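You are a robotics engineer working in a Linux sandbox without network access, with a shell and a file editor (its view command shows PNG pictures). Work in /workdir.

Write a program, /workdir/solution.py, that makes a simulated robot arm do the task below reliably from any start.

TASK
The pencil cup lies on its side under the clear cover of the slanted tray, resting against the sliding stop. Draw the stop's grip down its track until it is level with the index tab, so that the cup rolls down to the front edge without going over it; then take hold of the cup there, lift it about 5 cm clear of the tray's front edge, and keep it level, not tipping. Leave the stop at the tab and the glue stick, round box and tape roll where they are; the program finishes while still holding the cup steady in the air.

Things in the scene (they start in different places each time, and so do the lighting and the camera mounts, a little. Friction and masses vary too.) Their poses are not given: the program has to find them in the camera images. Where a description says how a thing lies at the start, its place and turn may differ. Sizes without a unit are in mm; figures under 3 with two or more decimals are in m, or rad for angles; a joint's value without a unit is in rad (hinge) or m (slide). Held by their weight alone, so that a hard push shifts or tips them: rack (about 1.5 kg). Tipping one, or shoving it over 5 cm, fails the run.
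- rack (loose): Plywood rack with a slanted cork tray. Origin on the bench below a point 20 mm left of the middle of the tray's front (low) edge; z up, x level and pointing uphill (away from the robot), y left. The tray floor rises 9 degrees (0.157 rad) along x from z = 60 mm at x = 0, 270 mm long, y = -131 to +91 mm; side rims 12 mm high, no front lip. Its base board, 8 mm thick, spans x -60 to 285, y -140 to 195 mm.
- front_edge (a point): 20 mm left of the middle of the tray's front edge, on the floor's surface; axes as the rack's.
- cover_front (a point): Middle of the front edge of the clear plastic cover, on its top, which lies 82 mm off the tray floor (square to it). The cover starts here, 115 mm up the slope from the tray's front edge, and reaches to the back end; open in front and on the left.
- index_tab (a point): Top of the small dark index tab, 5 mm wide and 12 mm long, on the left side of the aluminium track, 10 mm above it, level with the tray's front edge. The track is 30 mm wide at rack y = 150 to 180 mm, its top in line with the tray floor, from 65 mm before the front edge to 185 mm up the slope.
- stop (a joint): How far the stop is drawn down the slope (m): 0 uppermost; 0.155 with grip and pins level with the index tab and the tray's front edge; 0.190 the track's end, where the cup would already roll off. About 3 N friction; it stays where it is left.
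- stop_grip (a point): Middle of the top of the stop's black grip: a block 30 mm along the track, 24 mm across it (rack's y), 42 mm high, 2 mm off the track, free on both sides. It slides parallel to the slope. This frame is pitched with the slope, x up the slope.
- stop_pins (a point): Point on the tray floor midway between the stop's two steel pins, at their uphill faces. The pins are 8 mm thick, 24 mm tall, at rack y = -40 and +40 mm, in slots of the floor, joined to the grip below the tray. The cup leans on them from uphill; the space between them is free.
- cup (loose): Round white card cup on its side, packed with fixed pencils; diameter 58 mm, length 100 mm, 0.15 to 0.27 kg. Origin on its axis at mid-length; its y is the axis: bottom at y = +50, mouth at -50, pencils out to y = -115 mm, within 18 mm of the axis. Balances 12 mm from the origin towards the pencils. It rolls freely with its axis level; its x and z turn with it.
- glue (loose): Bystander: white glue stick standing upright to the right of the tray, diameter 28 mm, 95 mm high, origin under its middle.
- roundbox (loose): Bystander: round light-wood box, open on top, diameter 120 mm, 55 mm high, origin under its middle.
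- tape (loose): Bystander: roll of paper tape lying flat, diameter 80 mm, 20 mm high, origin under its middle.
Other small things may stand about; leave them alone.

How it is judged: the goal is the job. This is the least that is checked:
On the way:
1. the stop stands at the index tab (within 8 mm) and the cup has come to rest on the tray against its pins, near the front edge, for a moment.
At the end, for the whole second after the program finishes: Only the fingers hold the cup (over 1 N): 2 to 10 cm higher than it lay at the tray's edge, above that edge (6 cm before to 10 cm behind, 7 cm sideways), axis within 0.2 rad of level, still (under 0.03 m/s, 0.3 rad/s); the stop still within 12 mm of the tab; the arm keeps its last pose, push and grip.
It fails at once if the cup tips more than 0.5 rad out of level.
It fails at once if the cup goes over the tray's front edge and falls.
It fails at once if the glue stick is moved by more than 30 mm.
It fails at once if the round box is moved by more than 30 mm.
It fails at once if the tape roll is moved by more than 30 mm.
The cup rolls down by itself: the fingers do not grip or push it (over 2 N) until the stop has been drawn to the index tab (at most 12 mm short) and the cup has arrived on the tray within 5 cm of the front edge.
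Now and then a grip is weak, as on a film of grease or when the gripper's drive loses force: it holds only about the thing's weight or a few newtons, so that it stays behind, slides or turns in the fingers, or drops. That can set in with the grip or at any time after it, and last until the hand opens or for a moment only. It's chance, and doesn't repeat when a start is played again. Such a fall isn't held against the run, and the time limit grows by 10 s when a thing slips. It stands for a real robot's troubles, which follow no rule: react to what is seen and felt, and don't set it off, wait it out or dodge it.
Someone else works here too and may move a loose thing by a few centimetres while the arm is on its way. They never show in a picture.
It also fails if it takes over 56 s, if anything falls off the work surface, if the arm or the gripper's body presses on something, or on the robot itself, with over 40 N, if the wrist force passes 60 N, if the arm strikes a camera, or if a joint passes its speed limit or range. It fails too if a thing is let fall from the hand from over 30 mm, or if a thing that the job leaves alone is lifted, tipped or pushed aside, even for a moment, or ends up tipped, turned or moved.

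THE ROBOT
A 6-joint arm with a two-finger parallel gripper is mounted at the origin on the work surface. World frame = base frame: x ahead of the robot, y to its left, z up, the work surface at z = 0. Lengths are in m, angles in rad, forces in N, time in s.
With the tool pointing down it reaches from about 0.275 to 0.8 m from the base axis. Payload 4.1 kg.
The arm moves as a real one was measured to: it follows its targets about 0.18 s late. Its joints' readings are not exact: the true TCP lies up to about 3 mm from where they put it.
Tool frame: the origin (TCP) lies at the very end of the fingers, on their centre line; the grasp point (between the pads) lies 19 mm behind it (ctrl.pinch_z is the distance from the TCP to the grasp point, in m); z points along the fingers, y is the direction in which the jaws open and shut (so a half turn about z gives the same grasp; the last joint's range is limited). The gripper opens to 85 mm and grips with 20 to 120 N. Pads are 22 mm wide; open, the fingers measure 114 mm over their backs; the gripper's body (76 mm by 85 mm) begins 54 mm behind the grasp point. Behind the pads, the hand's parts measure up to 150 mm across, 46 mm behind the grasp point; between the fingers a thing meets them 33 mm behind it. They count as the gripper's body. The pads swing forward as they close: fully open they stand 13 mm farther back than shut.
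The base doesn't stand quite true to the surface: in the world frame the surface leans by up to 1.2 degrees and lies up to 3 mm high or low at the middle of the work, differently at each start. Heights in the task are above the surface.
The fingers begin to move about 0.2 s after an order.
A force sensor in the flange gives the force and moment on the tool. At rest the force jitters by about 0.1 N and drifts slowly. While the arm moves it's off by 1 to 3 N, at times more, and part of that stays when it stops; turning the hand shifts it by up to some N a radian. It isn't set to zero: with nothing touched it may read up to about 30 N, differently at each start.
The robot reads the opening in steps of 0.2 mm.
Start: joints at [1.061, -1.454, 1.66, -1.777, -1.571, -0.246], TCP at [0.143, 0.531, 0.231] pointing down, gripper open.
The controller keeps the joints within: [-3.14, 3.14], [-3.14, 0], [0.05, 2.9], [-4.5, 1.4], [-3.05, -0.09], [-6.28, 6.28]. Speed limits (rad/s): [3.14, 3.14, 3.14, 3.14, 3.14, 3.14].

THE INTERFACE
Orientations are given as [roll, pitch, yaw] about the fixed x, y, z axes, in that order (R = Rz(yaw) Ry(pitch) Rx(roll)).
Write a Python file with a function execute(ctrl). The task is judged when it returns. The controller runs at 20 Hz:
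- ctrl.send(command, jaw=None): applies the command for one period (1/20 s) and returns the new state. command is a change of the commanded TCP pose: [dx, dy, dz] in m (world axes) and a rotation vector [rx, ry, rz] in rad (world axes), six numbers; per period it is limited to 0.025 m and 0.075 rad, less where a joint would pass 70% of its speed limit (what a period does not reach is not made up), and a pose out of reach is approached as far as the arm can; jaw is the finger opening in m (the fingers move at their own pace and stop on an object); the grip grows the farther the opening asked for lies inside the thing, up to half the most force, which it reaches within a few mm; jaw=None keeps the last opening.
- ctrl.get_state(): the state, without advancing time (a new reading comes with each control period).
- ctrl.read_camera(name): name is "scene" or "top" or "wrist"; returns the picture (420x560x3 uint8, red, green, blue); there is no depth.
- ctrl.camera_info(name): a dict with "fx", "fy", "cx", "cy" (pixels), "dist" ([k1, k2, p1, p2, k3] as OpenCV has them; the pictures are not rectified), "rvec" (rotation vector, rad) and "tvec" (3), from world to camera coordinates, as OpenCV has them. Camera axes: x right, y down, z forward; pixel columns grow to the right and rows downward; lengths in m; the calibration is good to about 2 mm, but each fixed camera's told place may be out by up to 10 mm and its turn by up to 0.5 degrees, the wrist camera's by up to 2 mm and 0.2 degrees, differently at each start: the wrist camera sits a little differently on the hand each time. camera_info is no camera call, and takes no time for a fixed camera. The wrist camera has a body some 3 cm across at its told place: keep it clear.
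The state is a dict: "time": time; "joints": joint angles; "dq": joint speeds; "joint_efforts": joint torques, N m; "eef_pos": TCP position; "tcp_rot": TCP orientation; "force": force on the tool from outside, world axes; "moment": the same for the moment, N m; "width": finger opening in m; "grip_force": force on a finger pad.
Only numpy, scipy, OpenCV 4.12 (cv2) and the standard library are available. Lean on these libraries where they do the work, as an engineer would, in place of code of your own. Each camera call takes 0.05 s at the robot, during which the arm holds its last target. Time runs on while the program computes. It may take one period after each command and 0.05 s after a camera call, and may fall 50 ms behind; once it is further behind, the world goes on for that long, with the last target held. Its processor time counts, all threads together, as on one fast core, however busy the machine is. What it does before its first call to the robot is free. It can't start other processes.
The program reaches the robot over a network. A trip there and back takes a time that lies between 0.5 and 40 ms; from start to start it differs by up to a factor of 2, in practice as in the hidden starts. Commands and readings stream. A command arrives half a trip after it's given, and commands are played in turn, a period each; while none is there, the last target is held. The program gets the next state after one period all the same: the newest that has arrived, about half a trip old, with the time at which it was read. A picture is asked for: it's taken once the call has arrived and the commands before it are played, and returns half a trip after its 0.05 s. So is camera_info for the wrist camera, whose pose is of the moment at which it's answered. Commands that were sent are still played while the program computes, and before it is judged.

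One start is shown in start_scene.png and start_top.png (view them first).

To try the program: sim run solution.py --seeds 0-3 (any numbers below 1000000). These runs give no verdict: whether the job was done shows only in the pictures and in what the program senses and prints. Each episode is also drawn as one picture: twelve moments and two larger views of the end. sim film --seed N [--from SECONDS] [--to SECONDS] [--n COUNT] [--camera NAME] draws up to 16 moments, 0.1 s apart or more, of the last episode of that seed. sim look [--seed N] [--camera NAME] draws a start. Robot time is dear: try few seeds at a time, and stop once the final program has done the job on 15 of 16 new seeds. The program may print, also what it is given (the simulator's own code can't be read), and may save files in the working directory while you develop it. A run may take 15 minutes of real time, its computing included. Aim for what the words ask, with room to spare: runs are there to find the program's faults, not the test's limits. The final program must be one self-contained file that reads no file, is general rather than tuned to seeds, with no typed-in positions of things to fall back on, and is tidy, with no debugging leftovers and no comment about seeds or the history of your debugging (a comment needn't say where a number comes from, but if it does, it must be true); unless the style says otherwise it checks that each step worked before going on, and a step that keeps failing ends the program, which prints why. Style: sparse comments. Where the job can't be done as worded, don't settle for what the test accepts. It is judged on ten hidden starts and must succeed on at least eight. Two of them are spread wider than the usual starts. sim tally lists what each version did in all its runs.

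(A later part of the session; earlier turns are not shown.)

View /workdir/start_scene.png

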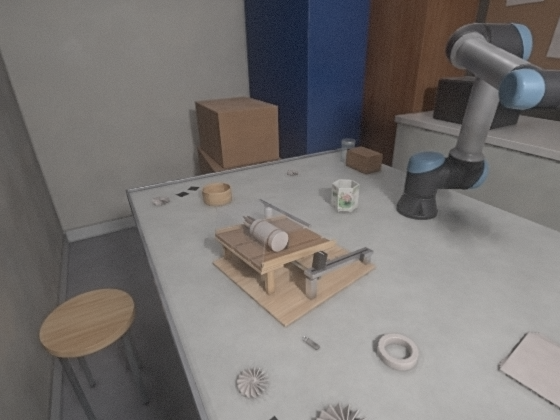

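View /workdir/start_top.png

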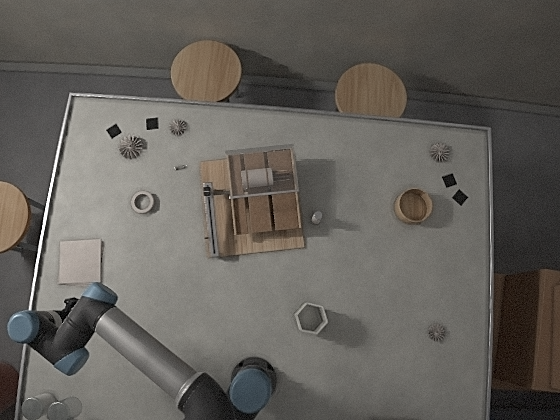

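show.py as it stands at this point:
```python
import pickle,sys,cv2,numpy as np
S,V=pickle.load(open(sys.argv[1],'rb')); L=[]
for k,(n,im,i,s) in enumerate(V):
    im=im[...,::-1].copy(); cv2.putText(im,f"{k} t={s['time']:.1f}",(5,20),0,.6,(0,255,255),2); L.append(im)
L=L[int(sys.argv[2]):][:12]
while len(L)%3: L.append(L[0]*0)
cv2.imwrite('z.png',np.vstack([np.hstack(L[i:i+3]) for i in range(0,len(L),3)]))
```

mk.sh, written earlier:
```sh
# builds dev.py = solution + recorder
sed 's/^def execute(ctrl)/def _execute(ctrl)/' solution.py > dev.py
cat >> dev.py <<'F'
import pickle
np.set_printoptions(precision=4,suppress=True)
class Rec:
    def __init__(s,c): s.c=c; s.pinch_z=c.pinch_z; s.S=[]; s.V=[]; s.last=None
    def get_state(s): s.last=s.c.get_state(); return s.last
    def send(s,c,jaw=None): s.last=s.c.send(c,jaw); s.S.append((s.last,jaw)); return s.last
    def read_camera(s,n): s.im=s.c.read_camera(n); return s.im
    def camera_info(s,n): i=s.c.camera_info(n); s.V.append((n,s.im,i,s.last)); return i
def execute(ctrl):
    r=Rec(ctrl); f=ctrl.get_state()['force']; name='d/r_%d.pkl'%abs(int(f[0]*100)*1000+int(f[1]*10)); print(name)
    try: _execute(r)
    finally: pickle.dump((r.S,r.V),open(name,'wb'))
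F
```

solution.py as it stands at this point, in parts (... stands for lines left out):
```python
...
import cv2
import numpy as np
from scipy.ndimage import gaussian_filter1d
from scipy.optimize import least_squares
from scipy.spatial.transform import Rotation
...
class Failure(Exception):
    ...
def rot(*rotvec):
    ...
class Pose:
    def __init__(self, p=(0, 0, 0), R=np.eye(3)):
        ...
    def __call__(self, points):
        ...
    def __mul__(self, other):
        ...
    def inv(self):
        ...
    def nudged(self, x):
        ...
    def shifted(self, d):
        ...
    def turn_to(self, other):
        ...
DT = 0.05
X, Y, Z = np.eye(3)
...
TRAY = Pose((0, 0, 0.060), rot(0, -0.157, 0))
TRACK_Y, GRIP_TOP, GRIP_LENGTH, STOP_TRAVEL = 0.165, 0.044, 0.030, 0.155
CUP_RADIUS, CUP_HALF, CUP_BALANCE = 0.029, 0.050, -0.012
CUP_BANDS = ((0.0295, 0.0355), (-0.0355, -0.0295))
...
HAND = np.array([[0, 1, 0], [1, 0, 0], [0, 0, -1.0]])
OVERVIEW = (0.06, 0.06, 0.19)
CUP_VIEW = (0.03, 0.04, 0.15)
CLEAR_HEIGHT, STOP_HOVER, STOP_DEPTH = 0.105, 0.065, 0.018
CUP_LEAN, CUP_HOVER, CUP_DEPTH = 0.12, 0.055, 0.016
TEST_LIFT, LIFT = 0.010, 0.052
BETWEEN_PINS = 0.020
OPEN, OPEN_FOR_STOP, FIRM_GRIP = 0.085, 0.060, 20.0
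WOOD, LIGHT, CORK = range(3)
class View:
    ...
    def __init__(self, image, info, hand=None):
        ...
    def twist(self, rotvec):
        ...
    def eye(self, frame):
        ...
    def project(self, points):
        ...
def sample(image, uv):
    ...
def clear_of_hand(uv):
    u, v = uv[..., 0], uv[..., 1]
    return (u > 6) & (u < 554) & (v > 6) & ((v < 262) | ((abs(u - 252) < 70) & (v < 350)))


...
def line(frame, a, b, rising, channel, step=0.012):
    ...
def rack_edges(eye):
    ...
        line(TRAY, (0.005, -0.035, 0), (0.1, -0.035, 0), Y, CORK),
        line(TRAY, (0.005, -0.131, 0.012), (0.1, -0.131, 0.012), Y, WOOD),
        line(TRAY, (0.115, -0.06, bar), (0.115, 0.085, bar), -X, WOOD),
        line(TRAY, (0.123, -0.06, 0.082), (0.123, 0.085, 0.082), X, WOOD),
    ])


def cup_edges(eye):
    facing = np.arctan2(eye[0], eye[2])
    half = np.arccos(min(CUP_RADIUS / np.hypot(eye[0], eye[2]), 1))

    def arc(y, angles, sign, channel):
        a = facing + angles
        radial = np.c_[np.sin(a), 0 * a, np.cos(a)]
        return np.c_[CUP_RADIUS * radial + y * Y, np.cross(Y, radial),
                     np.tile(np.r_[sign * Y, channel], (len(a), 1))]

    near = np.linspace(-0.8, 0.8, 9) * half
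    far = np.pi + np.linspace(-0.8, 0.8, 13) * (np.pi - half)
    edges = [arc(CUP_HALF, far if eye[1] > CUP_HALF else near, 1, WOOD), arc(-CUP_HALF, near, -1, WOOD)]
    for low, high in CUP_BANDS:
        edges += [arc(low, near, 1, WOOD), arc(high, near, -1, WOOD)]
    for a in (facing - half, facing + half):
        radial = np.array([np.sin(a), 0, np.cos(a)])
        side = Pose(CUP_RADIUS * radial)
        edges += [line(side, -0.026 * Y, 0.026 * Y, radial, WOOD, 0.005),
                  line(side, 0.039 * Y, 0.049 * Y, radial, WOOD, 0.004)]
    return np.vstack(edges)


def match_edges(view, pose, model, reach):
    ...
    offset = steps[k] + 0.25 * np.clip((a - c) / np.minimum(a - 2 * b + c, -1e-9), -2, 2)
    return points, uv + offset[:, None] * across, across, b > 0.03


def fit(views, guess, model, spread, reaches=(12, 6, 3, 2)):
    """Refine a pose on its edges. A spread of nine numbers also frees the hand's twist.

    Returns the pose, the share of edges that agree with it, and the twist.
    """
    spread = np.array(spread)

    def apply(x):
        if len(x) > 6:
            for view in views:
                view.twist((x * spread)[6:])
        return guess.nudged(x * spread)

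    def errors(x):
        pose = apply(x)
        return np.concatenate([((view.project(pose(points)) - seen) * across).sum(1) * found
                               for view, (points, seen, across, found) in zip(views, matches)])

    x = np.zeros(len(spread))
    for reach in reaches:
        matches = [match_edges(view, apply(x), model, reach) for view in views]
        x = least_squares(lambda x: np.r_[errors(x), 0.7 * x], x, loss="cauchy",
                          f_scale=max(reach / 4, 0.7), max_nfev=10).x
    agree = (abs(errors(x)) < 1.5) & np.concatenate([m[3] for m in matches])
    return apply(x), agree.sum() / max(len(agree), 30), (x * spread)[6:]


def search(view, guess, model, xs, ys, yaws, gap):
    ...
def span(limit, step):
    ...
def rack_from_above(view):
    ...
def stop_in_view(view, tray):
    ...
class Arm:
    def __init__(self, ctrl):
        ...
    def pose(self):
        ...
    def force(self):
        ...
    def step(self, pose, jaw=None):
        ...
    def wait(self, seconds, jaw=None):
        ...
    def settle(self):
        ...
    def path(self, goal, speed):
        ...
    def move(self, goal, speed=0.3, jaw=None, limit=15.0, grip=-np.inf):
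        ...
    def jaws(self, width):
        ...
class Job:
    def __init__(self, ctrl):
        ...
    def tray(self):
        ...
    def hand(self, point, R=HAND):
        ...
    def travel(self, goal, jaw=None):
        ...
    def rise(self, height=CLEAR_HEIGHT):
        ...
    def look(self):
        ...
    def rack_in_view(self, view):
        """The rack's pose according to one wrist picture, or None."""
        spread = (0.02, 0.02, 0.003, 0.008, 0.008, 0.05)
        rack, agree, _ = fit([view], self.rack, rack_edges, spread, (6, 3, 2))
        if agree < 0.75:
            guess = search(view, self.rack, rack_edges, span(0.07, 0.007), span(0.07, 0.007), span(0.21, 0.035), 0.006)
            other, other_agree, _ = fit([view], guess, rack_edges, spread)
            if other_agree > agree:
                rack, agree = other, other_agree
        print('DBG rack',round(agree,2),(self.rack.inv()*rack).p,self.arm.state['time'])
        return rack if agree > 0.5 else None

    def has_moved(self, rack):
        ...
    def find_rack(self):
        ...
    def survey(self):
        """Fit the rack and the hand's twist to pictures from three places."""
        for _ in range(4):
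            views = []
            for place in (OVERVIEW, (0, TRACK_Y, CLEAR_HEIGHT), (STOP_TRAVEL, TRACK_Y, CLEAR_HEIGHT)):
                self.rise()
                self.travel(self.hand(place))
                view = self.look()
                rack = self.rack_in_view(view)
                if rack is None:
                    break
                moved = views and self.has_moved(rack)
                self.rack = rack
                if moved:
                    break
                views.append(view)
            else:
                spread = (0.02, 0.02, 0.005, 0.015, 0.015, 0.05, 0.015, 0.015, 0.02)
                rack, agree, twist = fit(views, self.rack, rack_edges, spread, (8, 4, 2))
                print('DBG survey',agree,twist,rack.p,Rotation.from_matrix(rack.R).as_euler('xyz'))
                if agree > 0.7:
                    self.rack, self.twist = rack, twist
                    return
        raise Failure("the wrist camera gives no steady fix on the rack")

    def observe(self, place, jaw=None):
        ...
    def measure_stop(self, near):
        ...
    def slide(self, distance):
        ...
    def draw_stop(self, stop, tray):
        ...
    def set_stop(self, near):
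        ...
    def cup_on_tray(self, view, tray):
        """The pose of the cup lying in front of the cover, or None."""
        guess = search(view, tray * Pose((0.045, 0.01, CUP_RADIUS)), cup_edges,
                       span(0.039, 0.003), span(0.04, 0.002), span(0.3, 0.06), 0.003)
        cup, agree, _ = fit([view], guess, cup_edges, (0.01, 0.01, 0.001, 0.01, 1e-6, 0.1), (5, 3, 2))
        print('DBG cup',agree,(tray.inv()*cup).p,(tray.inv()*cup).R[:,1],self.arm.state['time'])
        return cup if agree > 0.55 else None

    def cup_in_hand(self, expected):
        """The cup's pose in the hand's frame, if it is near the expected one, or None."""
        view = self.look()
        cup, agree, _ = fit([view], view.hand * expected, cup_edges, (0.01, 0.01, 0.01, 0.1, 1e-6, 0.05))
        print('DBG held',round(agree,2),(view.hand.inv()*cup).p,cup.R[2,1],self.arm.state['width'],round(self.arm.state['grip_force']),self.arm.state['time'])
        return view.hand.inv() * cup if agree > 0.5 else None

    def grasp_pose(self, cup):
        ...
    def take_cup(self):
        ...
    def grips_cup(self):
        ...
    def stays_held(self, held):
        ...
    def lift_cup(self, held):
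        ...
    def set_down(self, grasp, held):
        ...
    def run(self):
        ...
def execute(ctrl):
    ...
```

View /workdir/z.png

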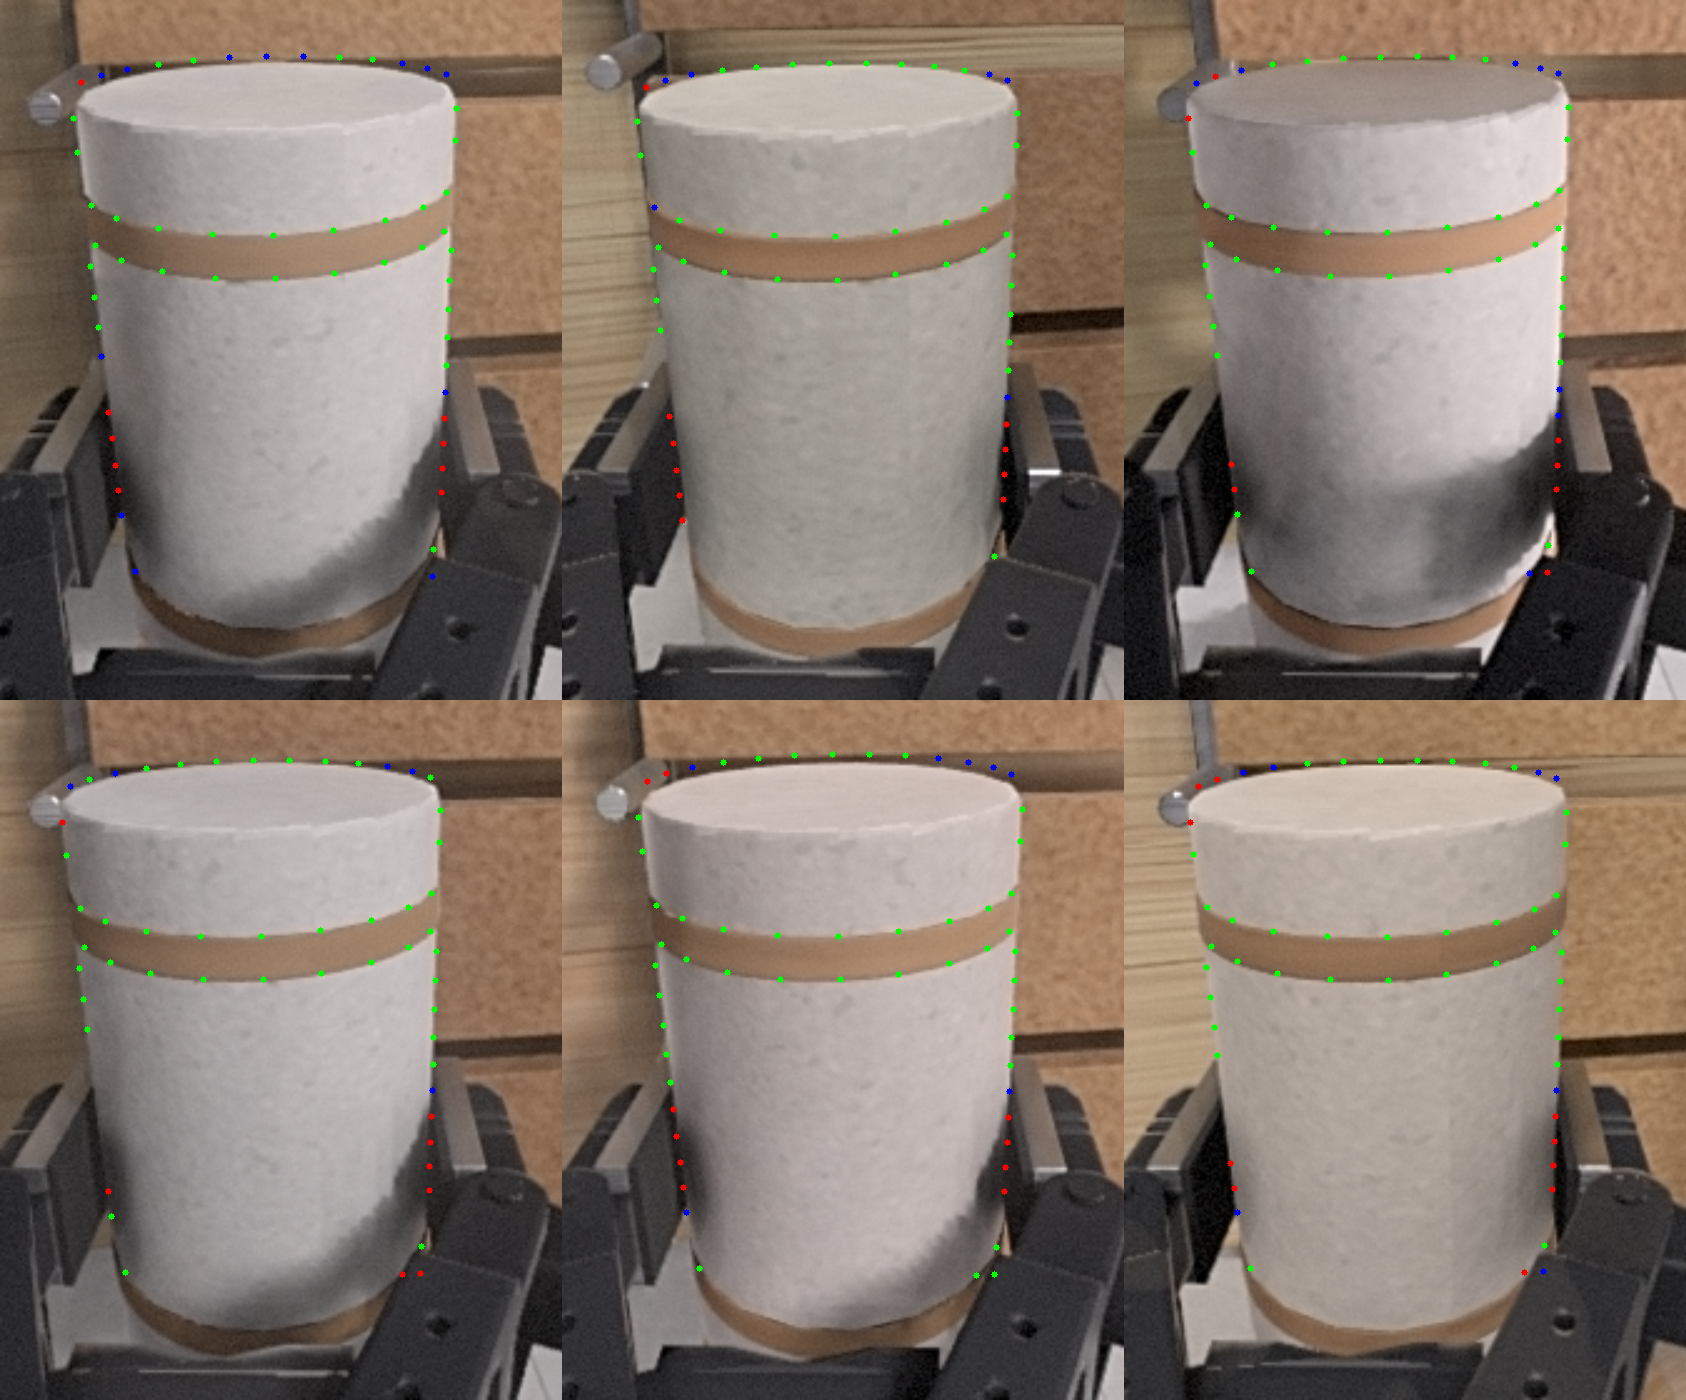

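```bash
cd /workdir; python3 - <<'E'
s=open('solution.py').read()
def rep(a,b):
    global s
    assert s.count(a)==1,a
    s=s.replace(a,b)
rep("""    return (u > 6) & (u < 554) & (v > 6) & ((v < 262) | ((abs(u - 252) < 70) & (v < 350)))""",
"""    between_fingers = (abs(u - 250) < np.where(v < 335, 70, 36)) & (v < 374)
    return (u > 6) & (u < 554) & (v > 6) & ((v < 262) | between_fingers)""")
rep("def cup_edges(eye):\n",'def cup_edges(eye, in_hand=False):\n    """In the hand, only the bands and the sides beyond the fingers are dependable."""\n')
rep("""    edges = [arc(CUP_HALF, far if eye[1] > CUP_HALF else near, 1, WOOD), arc(-CUP_HALF, near, -1, WOOD)]
""","""    edges = [] if in_hand else [arc(CUP_HALF, far if eye[1] > CUP_HALF else near, 1), arc(-CUP_HALF, near, -1)]
""")
rep("def arc(y, angles, sign, channel)","def arc(y, angles, sign)")
rep("np.r_[sign * Y, channel]","np.r_[sign * Y, WOOD]")
rep("[arc(low, near, 1, WOOD), arc(high, near, -1, WOOD)]","[arc(low, near, 1), arc(high, near, -1)]")
rep("np.linspace(-0.8, 0.8, 9) * half","np.linspace(-0.7, 0.7, 11) * half")
rep("line(side, -0.028","line(side, -0.028") if False else None
rep("line(side, -0.026 * Y, 0.026 * Y, radial, WOOD, 0.005)","line(side, (0.005 if in_hand else -0.026) * Y, 0.026 * Y, radial, WOOD, 0.003)")
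rep("radial, WOOD, 0.004)]","radial, WOOD, 0.003)]")
rep("""        cup, agree, _ = fit([view], view.hand * expected, cup_edges, (0.01, 0.01, 0.01, 0.1, 1e-6, 0.05))""",
"""        cup, agree, _ = fit([view], view.hand * expected, lambda eye: cup_edges(eye, in_hand=True),
                            (0.01, 0.01, 0.01, 0.1, 1e-6, 0.05), (18, 10, 5, 3, 2))""")
rep("""    return apply(x), agree.sum() / max(len(agree), 30), (x * spread)[6:]""",
"""    upright = np.concatenate([abs(m[2][:, 0]) > 0.8 for m in matches])
    share = min(agree[group].sum() / max(group.sum(), 10) for group in (upright, ~upright))
    return apply(x), share, (x * spread)[6:]""")
rep("the share of edges that agree with it, and the twist.","the share of edges that agree with it (in the worse picture direction), and the twist.")
i=s.index("        spread = (0.02, 0.02, 0.003"); j=s.index("        print('DBG rack'")
s=s[:i]+"""        found = search(view, self.rack, rack_edges, span(0.07, 0.007), span(0.07, 0.007), span(0.21, 0.035), 0.006)
        spread = (0.02, 0.02, 0.003, 0.008, 0.008, 0.05)
        rack, agree, _ = max(fit([view], self.rack, rack_edges, spread, (6, 3, 2)),
                             fit([view], found, rack_edges, spread), key=lambda result: result[1])
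"""+s[j:]
open('solution.py','w').write(s)
E
cat > t6.py <<'E'
import solution as S, pickle,glob,sys,time
from solution import *
S.print=lambda *a:None
np.set_printoptions(precision=1,suppress=True,linewidth=200)
rng=np.random.default_rng(0)
def mk(e):
    n,im,i,s=e; return View(im,i,Pose(s['eef_pos'],Rotation.from_euler('xyz',s['tcp_rot']).as_matrix()))
class A: state={'time':0}
for f in sorted(glob.glob('d/r_*')):
    St,V=pickle.load(open(f,'rb')); vs=[mk(e) for e in V]
    J=Job.__new__(Job); J.arm=A; J.rack=rack_from_above(vs[0]); J.rack=J.rack_in_view(vs[1])
    rack,a,tw=fit(vs[1:4],J.rack,rack_edges,(0.02, 0.02, 0.005, 0.015, 0.015, 0.05, 0.015, 0.015, 0.02),(8,4,2))
    for v in vs: v.twist(tw)
    out=[]
    for v in vs[1:7]:
        r=[];ag=fit([v],rack,rack_edges,(0.02, 0.02, 0.003, 0.008, 0.008, 0.05))[1]
        for k in range(6):
            d=rng.uniform(-.05,.05,2)*[(1,1),(1,0),(0,1)][k%3]; J.rack=rack.nudged([*d,0,0,0,rng.uniform(-.15,.15)*(k%3==0)]); e=J.rack_in_view(v)
            r.append('N' if e is None else '%d'%(1e3*np.linalg.norm((e.p-rack.p)[:2])))
        out.append('%.2f:'%ag+','.join(r))
    print(f,round(a,2),*out)
    m=lambda e:cup_edges(e,True); sp=(0.01, 0.01, 0.01, 0.1, 1e-6, 0.05); g=Pose((.0125,0,-.016),HAND.T)
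    for v in vs[8:]:
        c,a,_=fit([v],v.hand*g,m,sp,(18,10,5,3,2)); print('   %.2f'%a,(v.hand.inv()*c).p*1e3,'%.3f'%c.R[2,1],end='')
    print('\n    pert',end=' ')
    for d in ([0,0,.005,0,0,0],[0,0,.012,0,0,0],[0,0,0,.15,0,0],[0,0,0,-.15,0,0],[0,0,.008,.15,0,0],[0,.005,0,0,0,0]):
        c2,a,_=fit([v],c.nudged(d),m,sp,(18,10,5,3,2)); print('%.2f/%.1f'%(a,1e3*np.linalg.norm(c2.p-c.p)),end=' ')
    J.rack=rack; print('tray', [J.cup_on_tray(v,rack*TRAY) is not None for v in vs[5:8]])
E
python3 t6.py
```

```text
d/r_1149087.pkl 0.99 1.00:0,0,0,0,0,0 0.97:0,0,0,0,0,0 1.00:0,0,0,0,0,0 0.99:1,1,1,1,1,1 0.88:0,0,0,0,0,0 0.69:0,0,0,0,0,0
   0.94 [ 13.4  -1.4 -17. ] -0.006   0.94 [ 13.4   0.3 -16.5] -0.005   0.94 [ 13.6   0.3 -16.7] -0.004   0.94 [ 14.2   0.1 -17.3] 0.006   0.94 [ 14.2   0.1 -17.2] 0.005
    pert 0.94/0.0 0.94/0.0 0.94/0.0 0.94/0.0 0.23/7.2 0.94/0.0 tray [False, True, False]
d/r_1388911.pkl 0.95 0.97:0,0,0,0,0,0 0.87:0,0,0,0,0,0 1.00:0,0,0,0,0,0 1.00:1,0,1,1,2,1 0.88:0,0,0,0,0,0 0.75:0,0,0,0,0,0
   0.88 [ 12.5  -0.7 -15.7] -0.009   0.94 [ 12.7   0.7 -15.5] -0.007   0.94 [ 12.7   0.7 -15.6] -0.007   0.83 [ 13.7   0.4 -16.5] 0.008   0.89 [ 13.7   0.4 -16.5] 0.008
    pert 0.89/0.0 0.89/0.0 0.89/0.0 0.89/0.0 0.05/7.8 0.89/0.0 tray [False, True, False]
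d/r_258830.pkl 0.99 1.00:0,0,0,0,0,0 0.97:0,0,0,0,0,0 0.88:1,1,1,1,0,1 0.99:0,0,0,0,0,0 0.91:0,0,0,0,0,0 0.73:0,0,0,0,0,0
   0.94 [ 13.4  -0.7 -16.6] -0.002   0.94 [ 13.5  -1.4 -16.4] -0.001   0.88 [ 13.5  -1.4 -16.5] -0.001   0.94 [ 13.6  -1.3 -16.6] 0.001
    pert 0.94/0.0 0.94/0.0 0.94/0.0 0.94/0.0 0.07/3.3 0.94/0.0 tray [False, True, False]
d/r_396036.pkl 0.97 0.98:0,0,0,0,0,0 0.97:0,0,0,0,0,0 1.00:0,0,0,0,0,0 1.00:1,0,1,1,1,1 0.89:0,0,0,0,0,0 0.72:0,0,0,0,0,0
   0.94 [ 13.   -1.  -16.5] 0.015   0.94 [ 13.2  -1.8 -16.6] 0.018   0.88 [ 13.2  -1.8 -16.5] 0.018   0.94 [ 13.   -1.9 -16.2] 0.014   0.94 [ 13.   -1.9 -16.3] 0.014
    pert 0.94/0.0 0.94/0.0 0.94/0.0 0.94/0.0 0.05/24.6 0.94/0.0 tray [False, True, False]
d/r_460596.pkl 0.95 0.97:0,0,0,0,0,0 0.90:0,0,0,0,0,0 1.00:0,0,0,0,1,0 1.00:1,1,1,1,0,1 0.84:0,0,0,0,0,0 0.75:0,0,0,0,0,0
   0.82 [ 13.2  -0.9 -16.7] 0.005   0.89 [ 13.3   1.1 -16.3] 0.006   1.00 [ 13.2   1.  -16.2] 0.005   0.94 [ 13.8   0.9 -16.8] 0.013   1.00 [ 13.6   0.9 -16.6] 0.011
    pert 1.00/0.0 1.00/0.0 1.00/0.0 1.00/0.0 0.05/23.3 1.00/0.0 tray [False, True, False]
d/r_604308.pkl 0.96 0.97:0,0,0,0,0,0 0.94:0,0,0,0,0,0 1.00:0,0,0,0,0,0 1.00:1,1,1,1,1,1 0.91:0,0,0,0,0,0 0.72:0,0,0,0,0,0
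   0.88 [ 12.2  -1.1 -15.7] -0.003   0.88 [ 12.2  -1.5 -15.6] -0.001   0.88 [ 12.3  -1.5 -15.6] -0.001   0.94 [ 12.4  -1.5 -15.6] -0.000   0.94 [ 12.3  -1.5 -15.5] -0.001
    pert 0.94/0.0 0.94/0.0 0.94/0.0 0.94/0.0 0.00/4.2 0.94/0.0 tray [False, True, False]
d/r_745230.pkl 0.98 0.98:0,0,0,0,0,0 0.97:0,0,0,0,0,0 0.88:0,0,0,0,1,0 1.00:1,1,1,1,1,1 0.92:0,0,0,0,0,0 0.73:0,0,0,0,0,0
   0.82 [ 13.   -1.1 -16.5] -0.009   0.94 [ 13.1  -0.1 -16.3] -0.008   0.94 [ 13.   -0.  -16.3] -0.009   1.00 [ 13.3  -0.  -16.5] -0.006   1.00 [ 13.2  -0.  -16.4] -0.007
    pert 1.00/0.0 1.00/0.0 1.00/0.0 1.00/0.0 0.96/0.5 1.00/0.0 tray [False, True, False]
```

```bash
cd /workdir; cat > t7.py <<'E'
exec(open('t6.py').read().split('for f in')[0])
o=[]
for f in sorted(glob.glob('d/r_*'))[:4]:
    St,V=pickle.load(open(f,'rb')); vs=[mk(e) for e in V]
    J=Job.__new__(Job); J.arm=A; J.rack=rack_from_above(vs[0]); J.rack=J.rack_in_view(vs[1])
    rack,a,tw=fit(vs[1:4],J.rack,rack_edges,(0.02, 0.02, 0.005, 0.015, 0.015, 0.05, 0.015, 0.015, 0.02),(8,4,2))
    for k in (6,7):
        v=vs[k]; v.twist(tw)
        cup,a,_=fit([v],rack*TRAY*Pose((.028,0,.029)),cup_edges,(0.01, 0.01, 0.001, 0.01, 1e-6, 0.1)); print(a)
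        P,q,n,ok=match_edges(v,cup,cup_edges,2); uv=v.project(cup(P)); e=((uv-q)*n).sum(1)
        z=cv2.resize(V[k][1][110:370,170:340,::-1],None,fx=2.5,fy=2.5)
        for p,k,ee in zip(uv,ok,e): cv2.circle(z,((p-[170,110]+.5)*2.5).astype(int),3,(0,0,255) if not k else (0,255,0) if abs(ee)<1.5 else (255,0,0),-1)
        o.append(z)
cv2.imwrite('z.png',np.vstack([np.hstack(o[::2]),np.hstack(o[1::2])]))
E
python3 t7.py
```

View /workdir/z.png

```text
0.925
0.525
0.9
0.525
0.95
0.5
0.975
0.55
```

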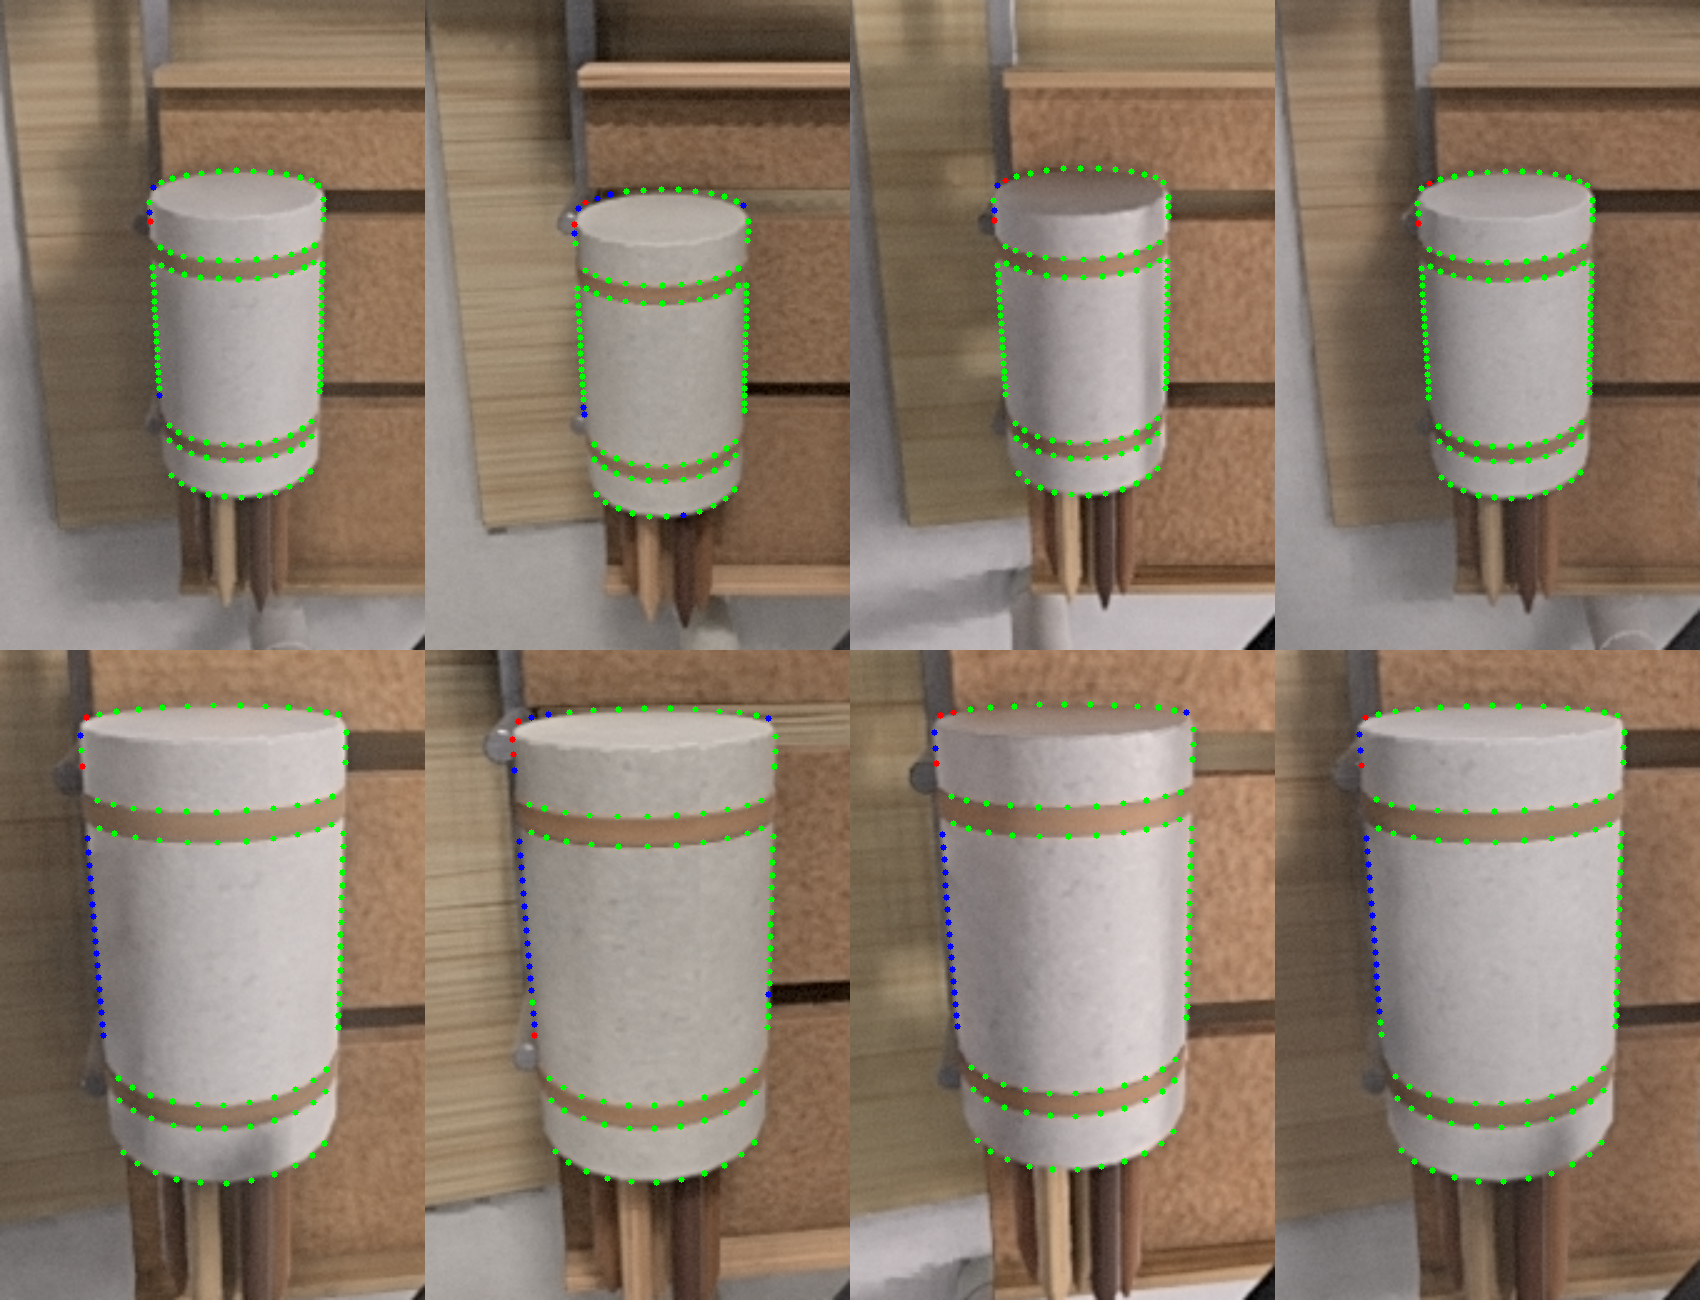

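```bash
cd /workdir; python3 - <<'E'
s=open('solution.py').read()
def rep(a,b):
    global s
    assert s.count(a)==1,a
    s=s.replace(a,b)
rep("share = min(agree[group].sum() / max(group.sum(), 10) for group in (upright, ~upright))\n    return apply(x), share,","shares = np.array([agree[group].sum() / max(group.sum(), 10) for group in (upright, ~upright)])\n    return apply(x), shares,")
rep("the share of edges that agree with it (in the worse picture direction), and the twist.","the shares of upright and of other edges that agree with it, and the twist.")
rep("key=lambda result: result[1])","key=lambda result: result[1].min())")
rep("return rack if agree > 0.5 else","return rack if agree.min() > 0.5 else")
rep("if agree > 0.7:","if agree.min() > 0.7:")
rep("return cup if agree > 0.55 else","return cup if agree.mean() > 0.58 else")
rep("cup if agree > 0.5 else","cup if agree.mean() > 0.58 else")
s=s.replace("round(agree,2)","agree.round(2)")
open('solution.py','w').write(s)
E
sh mk.sh; sim run dev.py --seeds 20-29 > o.txt; grep -E "^seed .*ran|peaks|d/r_|Done|Stopped|At |DBG stop |rror|fail" o.txt
```

```text
seed 20: ran (26.26 s, 1.77 s of it while the program computed)
  peaks (forces smoothed over 0.04 s; joint_speed as a share of its limit): {'wrist_N': 7.55, 'joint_speed': 0.31}
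    d/r_1978958.pkl
    DBG stop 0.1515000000000002 7.7583
    DBG stop 4.85722573273506e-17 15.4917
    Done: the stop is at the tab and the cup is held level above the front edge.
seed 21: ran (25.47 s, 1.68 s of it while the program computed)
  peaks (forces smoothed over 0.04 s; joint_speed as a share of its limit): {'wrist_N': 6.82, 'joint_speed': 0.33}
    d/r_1155893.pkl
    DBG stop 0.1490000000000002 7.325
    DBG stop 4.85722573273506e-17 14.925
    Done: the stop is at the tab and the cup is held level above the front edge.
seed 22: ran (25.91 s, 1.69 s of it while the program computed)
  peaks (forces smoothed over 0.04 s; joint_speed as a share of its limit): {'wrist_N': 6.8, 'joint_speed': 0.32}
    d/r_760192.pkl
    DBG stop 0.1505000000000002 7.5583
    DBG stop 4.85722573273506e-17 15.3083
    Done: the stop is at the tab and the cup is held level above the front edge.
seed 23: ran (25.67 s, 1.7 s of it while the program computed)
  peaks (forces smoothed over 0.04 s; joint_speed as a share of its limit): {'wrist_N': 8.52, 'joint_speed': 0.32}
    d/r_2408850.pkl
    DBG stop 0.1490000000000002 7.4167
    DBG stop 0.000500000000000049 15.0167
    Done: the stop is at the tab and the cup is held level above the front edge.
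seed 24: ran (39.33 s, 3.15 s of it while the program computed)
  peaks (forces smoothed over 0.04 s; joint_speed as a share of its limit): {'wrist_N': 10.07, 'joint_speed': 0.31}
    d/r_331043.pkl
    DBG stop 0.1500000000000002 7.7583
    DBG stop -0.0009999999999999523 15.5
    At 22.1 s: the fingers have no firm hold on the cup.
    At 28.9 s: the cup slipped in the fingers.
    Done: the stop is at the tab and the cup is held level above the front edge.
seed 25: ran (32.62 s, 2.33 s of it while the program computed)
  peaks (forces smoothed over 0.04 s; joint_speed as a share of its limit): {'wrist_N': 8.07, 'joint_speed': 0.31}
    d/r_161854.pkl
    DBG stop 0.1550000000000002 7.8833
    DBG stop -0.0009999999999999523 15.7167
    At 22.4 s: the fingers have no firm hold on the cup.
    Done: the stop is at the tab and the cup is held level above the front edge.
seed 26: ran (26.68 s, 1.82 s of it while the program computed)
  peaks (forces smoothed over 0.04 s; joint_speed as a share of its limit): {'wrist_N': 7.46, 'joint_speed': 0.31}
    d/r_1002947.pkl
    DBG stop 0.1480000000000002 7.8167
    DBG stop 4.85722573273506e-17 15.95
    Done: the stop is at the tab and the cup is held level above the front edge.
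  peaks (forces smoothed over 0.04 s; joint_speed as a share of its limit): {'wrist_N': 8.1, 'joint_speed': 0.32}
    d/r_525030.pkl
    DBG stop 0.14650000000000019 7.3917
    DBG stop 0.0010000000000000495 15.4667
    At 26.6 s: the cup slipped in the fingers.
    At 37.2 s: the cup slipped in the fingers.
    At 48.0 s: the cup slipped in the fingers.
seed 28: ran (24.94 s, 1.38 s of it while the program computed)
  peaks (forces smoothed over 0.04 s; joint_speed as a share of its limit): {'wrist_N': 8.47, 'joint_speed': 0.33}
    d/r_1668908.pkl
    DBG stop 0.1540000000000002 6.6583
    DBG stop -0.0004999999999999519 14.4667
    Done: the stop is at the tab and the cup is held level above the front edge.
seed 29: ran (26.37 s, 1.57 s of it while the program computed)
  peaks (forces smoothed over 0.04 s; joint_speed as a share of its limit): {'wrist_N': 7.46, 'joint_speed': 0.31}
    d/r_1323859.pkl
    DBG stop 0.1535000000000002 7.8917
    DBG stop 0.000500000000000049 15.7083
    Done: the stop is at the tab and the cup is held level above the front edge.
```

```bash
cd /workdir; awk '/^seed 24:/,/^seed 26:/' o.txt | grep -v "DBG rack"; awk '/^seed 27:/,/^seed 28:/' o.txt; python3 show.py d/r_525030.pkl 6
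```

View /workdir/z.png

```text
seed 24: ran (39.33 s, 3.15 s of it while the program computed)
  peaks (forces smoothed over 0.04 s; joint_speed as a share of its limit): {'wrist_N': 10.07, 'joint_speed': 0.31}
  printed:
    d/r_331043.pkl
    DBG survey [0.9818 0.996 ] [ 0.0037 -0.0064 -0.0121] [ 0.4278 -0.0983 -0.0023] [ 0.0136 -0.0085  0.0011]
    DBG stop 0.1500000000000002 7.7583
    DBG grip 0.02926 56.19977116584778
    DBG give [ 0.     -0.     -0.0009]
    DBG stop -0.0009999999999999523 15.5
    DBG stop2 -0.0024999999999999536
    DBG cup [0.95   0.9412] [0.0265 0.0042 0.0294] [-0.0018  1.     -0.0073] 17.4167
    DBG cup [0.55   0.9559] [0.0269 0.0042 0.0293] [ 0.0025  1.     -0.0069] 18.875
    DBG held [0.94 0.93] [ 0.0126 -0.0012 -0.0157] 0.017786154954447932 0.08492000000000001 0 20.6167
    DBG held [0.94 0.93] [ 0.0126 -0.0017 -0.0159] 0.016977959799890318 0.057640000000000004 9 21.4417
    At 22.1 s: the fingers have no firm hold on the cup.
    DBG stop2 -0.0024999999999999536
    DBG cup [0.95   0.9559] [0.0263 0.0043 0.0294] [-0.0007  1.     -0.0082] 23.6167
    DBG cup [0.55   0.9559] [0.0269 0.0041 0.0293] [ 0.0021  1.     -0.0071] 25.1083
    DBG held [0.94 0.93] [ 0.0127 -0.0012 -0.0158] 0.018584076125637578 0.08492000000000001 0 26.8167
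    DBG held [0.94 0.93] [ 0.0127 -0.0017 -0.0158] 0.01675993681178224 0.0572 26 27.7
    DBG held [0.94 0.93] [ 0.0126 -0.0016 -0.0159] 0.016758186265166692 0.05742 17 27.925
    At 28.9 s: the cup slipped in the fingers.
    DBG stop2 -0.0024999999999999536
    DBG cup [0.95   0.9706] [0.026  0.0042 0.0294] [-0.001  1.    -0.008] 30.4083
    DBG cup [0.525  0.9559] [0.0266 0.0041 0.0292] [ 0.0028  1.     -0.0071] 31.975
    DBG held [0.94 0.93] [ 0.0126 -0.0012 -0.0157] 0.017976169209305944 0.08492000000000001 0 33.7083
    DBG held [0.94 0.96] [ 0.0127 -0.0017 -0.0156] 0.01957054449552883 0.05632 63 35.1417
    DBG held [0.88 0.96] [ 0.0127 -0.0017 -0.0155] 0.022200063755738082 0.05632 64 35.9667
    DBG held [0.94 0.96] [ 0.0127 -0.0017 -0.0156] 0.019884099983946312 0.05632 64 37.35
    DBG held [0.94 0.93] [ 0.0127 -0.0017 -0.0155] 0.019713360842061274 0.05632 64 37.875
    Done: the stop is at the tab and the cup is held level above the front edge.
seed 25: ran (32.62 s, 2.33 s of it while the program computed)
  peaks (forces smoothed over 0.04 s; joint_speed as a share of its limit): {'wrist_N': 8.07, 'joint_speed': 0.31}
  printed:
    d/r_161854.pkl
    DBG survey [0.9633 0.9843] [ 0.0059 -0.007  -0.0105] [ 0.4671 -0.1108  0.0027] [-0.0094  0.0217 -0.07  ]
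    DBG stop 0.1550000000000002 7.8833
    DBG grip 0.02926 55.175267457962036
    DBG give [ 0.     -0.0001 -0.0015]
    DBG stop -0.0009999999999999523 15.7167
    DBG stop2 -0.001999999999999953
    DBG cup [0.975  0.9412] [0.0267 0.006  0.0302] [ 0.0028  1.     -0.0054] 17.6
    DBG cup [0.5    0.9706] [0.0276 0.0057 0.0294] [-0.      1.     -0.0058] 19.1333
    DBG held [0.94 1.  ] [ 0.013  -0.0011 -0.0164] -0.0014395644977195459 0.08492000000000001 0 20.8333
    DBG held [0.94 1.  ] [ 0.013  -0.0013 -0.0167] -0.003742882510713239 0.057640000000000004 12 21.7167
    At 22.4 s: the fingers have no firm hold on the cup.
    DBG stop2 -0.001999999999999953
    DBG cup [0.925  0.9412] [0.0269 0.0061 0.03  ] [ 0.0007  1.     -0.0047] 23.9083
    DBG cup [0.475  0.9706] [0.0277 0.0056 0.0293] [ 0.0002  1.     -0.0059] 25.375
    DBG held [0.94 1.  ] [ 0.013  -0.0012 -0.0164] -0.0014989318677152952 0.08492000000000001 0 27.0667
    DBG held [0.94 1.  ] [ 0.013  -0.0013 -0.0164] -0.0025723424586040814 0.05632 62 28.5083
    DBG held [0.94 1.  ] [ 0.0129 -0.0012 -0.0163] -0.005119599083414352 0.05632 64 29.2917
    DBG held [0.88 1.  ] [ 0.013  -0.0012 -0.0164] -0.0032579950940249394 0.05632 64 30.6333
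    DBG held [0.88 1.  ] [ 0.013  -0.0013 -0.0162] -0.0030089770773467557 0.05632 64 31.1667
    Done: the stop is at the tab and the cup is held level above the front edge.
seed 26: ran (26.68 s, 1.82 s of it while the program computed)
seed 27: stopped at 56.00 s: out of time (56.0 s, 3.76 s of it while the program computed)
  peaks (forces smoothed over 0.04 s; joint_speed as a share of its limit): {'wrist_N': 8.1, 'joint_speed': 0.32}
  printed:
    d/r_525030.pkl
    DBG rack [0.98 0.97] [-0.0064  0.0166  0.0009] 3.3583
    DBG rack [0.97 1.  ] [-0.002  -0.0015 -0.0015] 4.8333
    DBG rack [1.   0.99] [ 0.0002  0.0016 -0.0012] 6.325
    DBG survey [0.9823 0.9803] [ 0.0113 -0.0104 -0.0087] [0.4528 0.0182 0.0017] [ 0.0087 -0.0021 -0.0938]
    DBG rack [1.   0.99] [ 0.0012 -0.0002 -0.0035] 7.3917
    DBG stop 0.14650000000000019 7.3917
    DBG grip 0.02926 56.95708751678467
    DBG give [ 0.      0.     -0.0019]
    DBG rack [0.84 0.91] [ 0.0003  0.     -0.0003] 15.4667
    DBG stop 0.0010000000000000495 15.4667
    DBG rack [0.78 0.75] [0.0004 0.0003 0.0001] 17.3417
    DBG stop2 0.000500000000000049
    DBG cup [0.925  0.8824] [ 0.029  -0.0045  0.0314] [0.0015 0.9999 0.0114] 17.3417
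    DBG cup [0.875  0.8382] [ 0.0295 -0.0036  0.0326] [-0.0008  0.9996  0.0282] 18.8833
    DBG held [0.94 1.  ] [ 0.0102 -0.0005 -0.0126] 0.003813161462212306 0.08492000000000001 0 20.5583
    DBG held [0.94 1.  ] [ 0.0102  0.001  -0.0123] 0.0036368809716190082 0.05632 62 21.9833
    DBG held [1. 1.] [ 0.0102  0.001  -0.0123] 0.003541472893340799 0.056100000000000004 64 22.8083
    DBG held [0.89 1.  ] [ 0.0128  0.0005 -0.0147] 0.04228034397853487 0.056100000000000004 64 24.1833
    DBG held [0.89 1.  ] [ 0.0126  0.0005 -0.0145] 0.04023417425166401 0.056100000000000004 64 24.3583
    At 26.6 s: the cup slipped in the fingers.
    DBG rack [0.77 0.75] [0.0004 0.0004 0.0001] 28.1333
    DBG stop2 4.85722573273506e-17
    DBG cup [0.9    0.8529] [ 0.0288 -0.0043  0.0313] [0.0031 0.9999 0.0109] 28.1333
    DBG cup [0.875  0.8529] [ 0.0294 -0.0037  0.0326] [0.0005 0.9997 0.0246] 29.5583
    DBG held [0.94 1.  ] [ 0.0098 -0.0004 -0.0121] -0.0033396782271976426 0.08492000000000001 0 31.2
    DBG held [0.94 1.  ] [ 0.0099  0.001  -0.0119] -0.0030092527307951896 0.05632 62 32.625
    DBG held [1. 1.] [ 0.01    0.0009 -0.0119] -0.0012761589579614885 0.056100000000000004 64 33.45
    DBG held [0.89 1.  ] [ 0.0124  0.0004 -0.0143] 0.03522501954470298 0.056100000000000004 64 34.825
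    DBG held [0.89 1.  ] [ 0.0124  0.0004 -0.0142] 0.035309562236749116 0.056100000000000004 64 34.95
    At 37.2 s: the cup slipped in the fingers.
    DBG rack [0.73 0.76] [0.0005 0.0003 0.0001] 38.725
    DBG stop2 4.85722573273506e-17
    DBG cup [0.9    0.8676] [ 0.0288 -0.004   0.0317] [0.0016 0.9999 0.0125] 38.725
    DBG cup [0.875  0.8676] [ 0.0294 -0.0039  0.032 ] [0.0009 0.9998 0.0211] 40.2667
    DBG held [0.94 1.  ] [ 0.0107 -0.0005 -0.0133] 0.005684163564347942 0.08492000000000001 0 41.9333
    DBG held [0.94 1.  ] [ 0.0108  0.001  -0.0129] 0.005846733134190341 0.05632 62 43.3583
    DBG held [1. 1.] [ 0.0108  0.001  -0.013 ] 0.006053573468718171 0.05632 64 44.2333
    DBG held [0.89 1.  ] [ 0.013   0.0006 -0.0152] 0.03920995572383804 0.05632 64 45.6583
    DBG held [0.89 1.  ] [ 0.013   0.0006 -0.0151] 0.0387824092761576 0.05632 64 45.7833
    At 48.0 s: the cup slipped in the fingers.
    DBG rack [0.77 0.75] [0.0006 0.0003 0.0001] 49.5583
    DBG stop2 4.85722573273506e-17
    DBG cup [0.925  0.8971] [ 0.0286 -0.004   0.0316] [0.002  0.9999 0.0123] 49.5583
    DBG cup [0.875  0.8676] [ 0.0291 -0.0037  0.0324] [-0.0004  0.9998  0.0219] 51.025
    DBG held [0.94 1.  ] [ 0.0101 -0.0005 -0.0124] -0.001364846661003164 0.08492000000000001 0 52.7167
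    DBG held [0.94 1.  ] [ 0.0102  0.001  -0.0121] -0.001320592450668317 0.05632 62 54.1417
    DBG held [1. 1.] [ 0.0102  0.001  -0.0121] 0.00011030035299829628 0.05632 64 54.9667
seed 28: ran (24.94 s, 1.38 s of it while the program computed)
```

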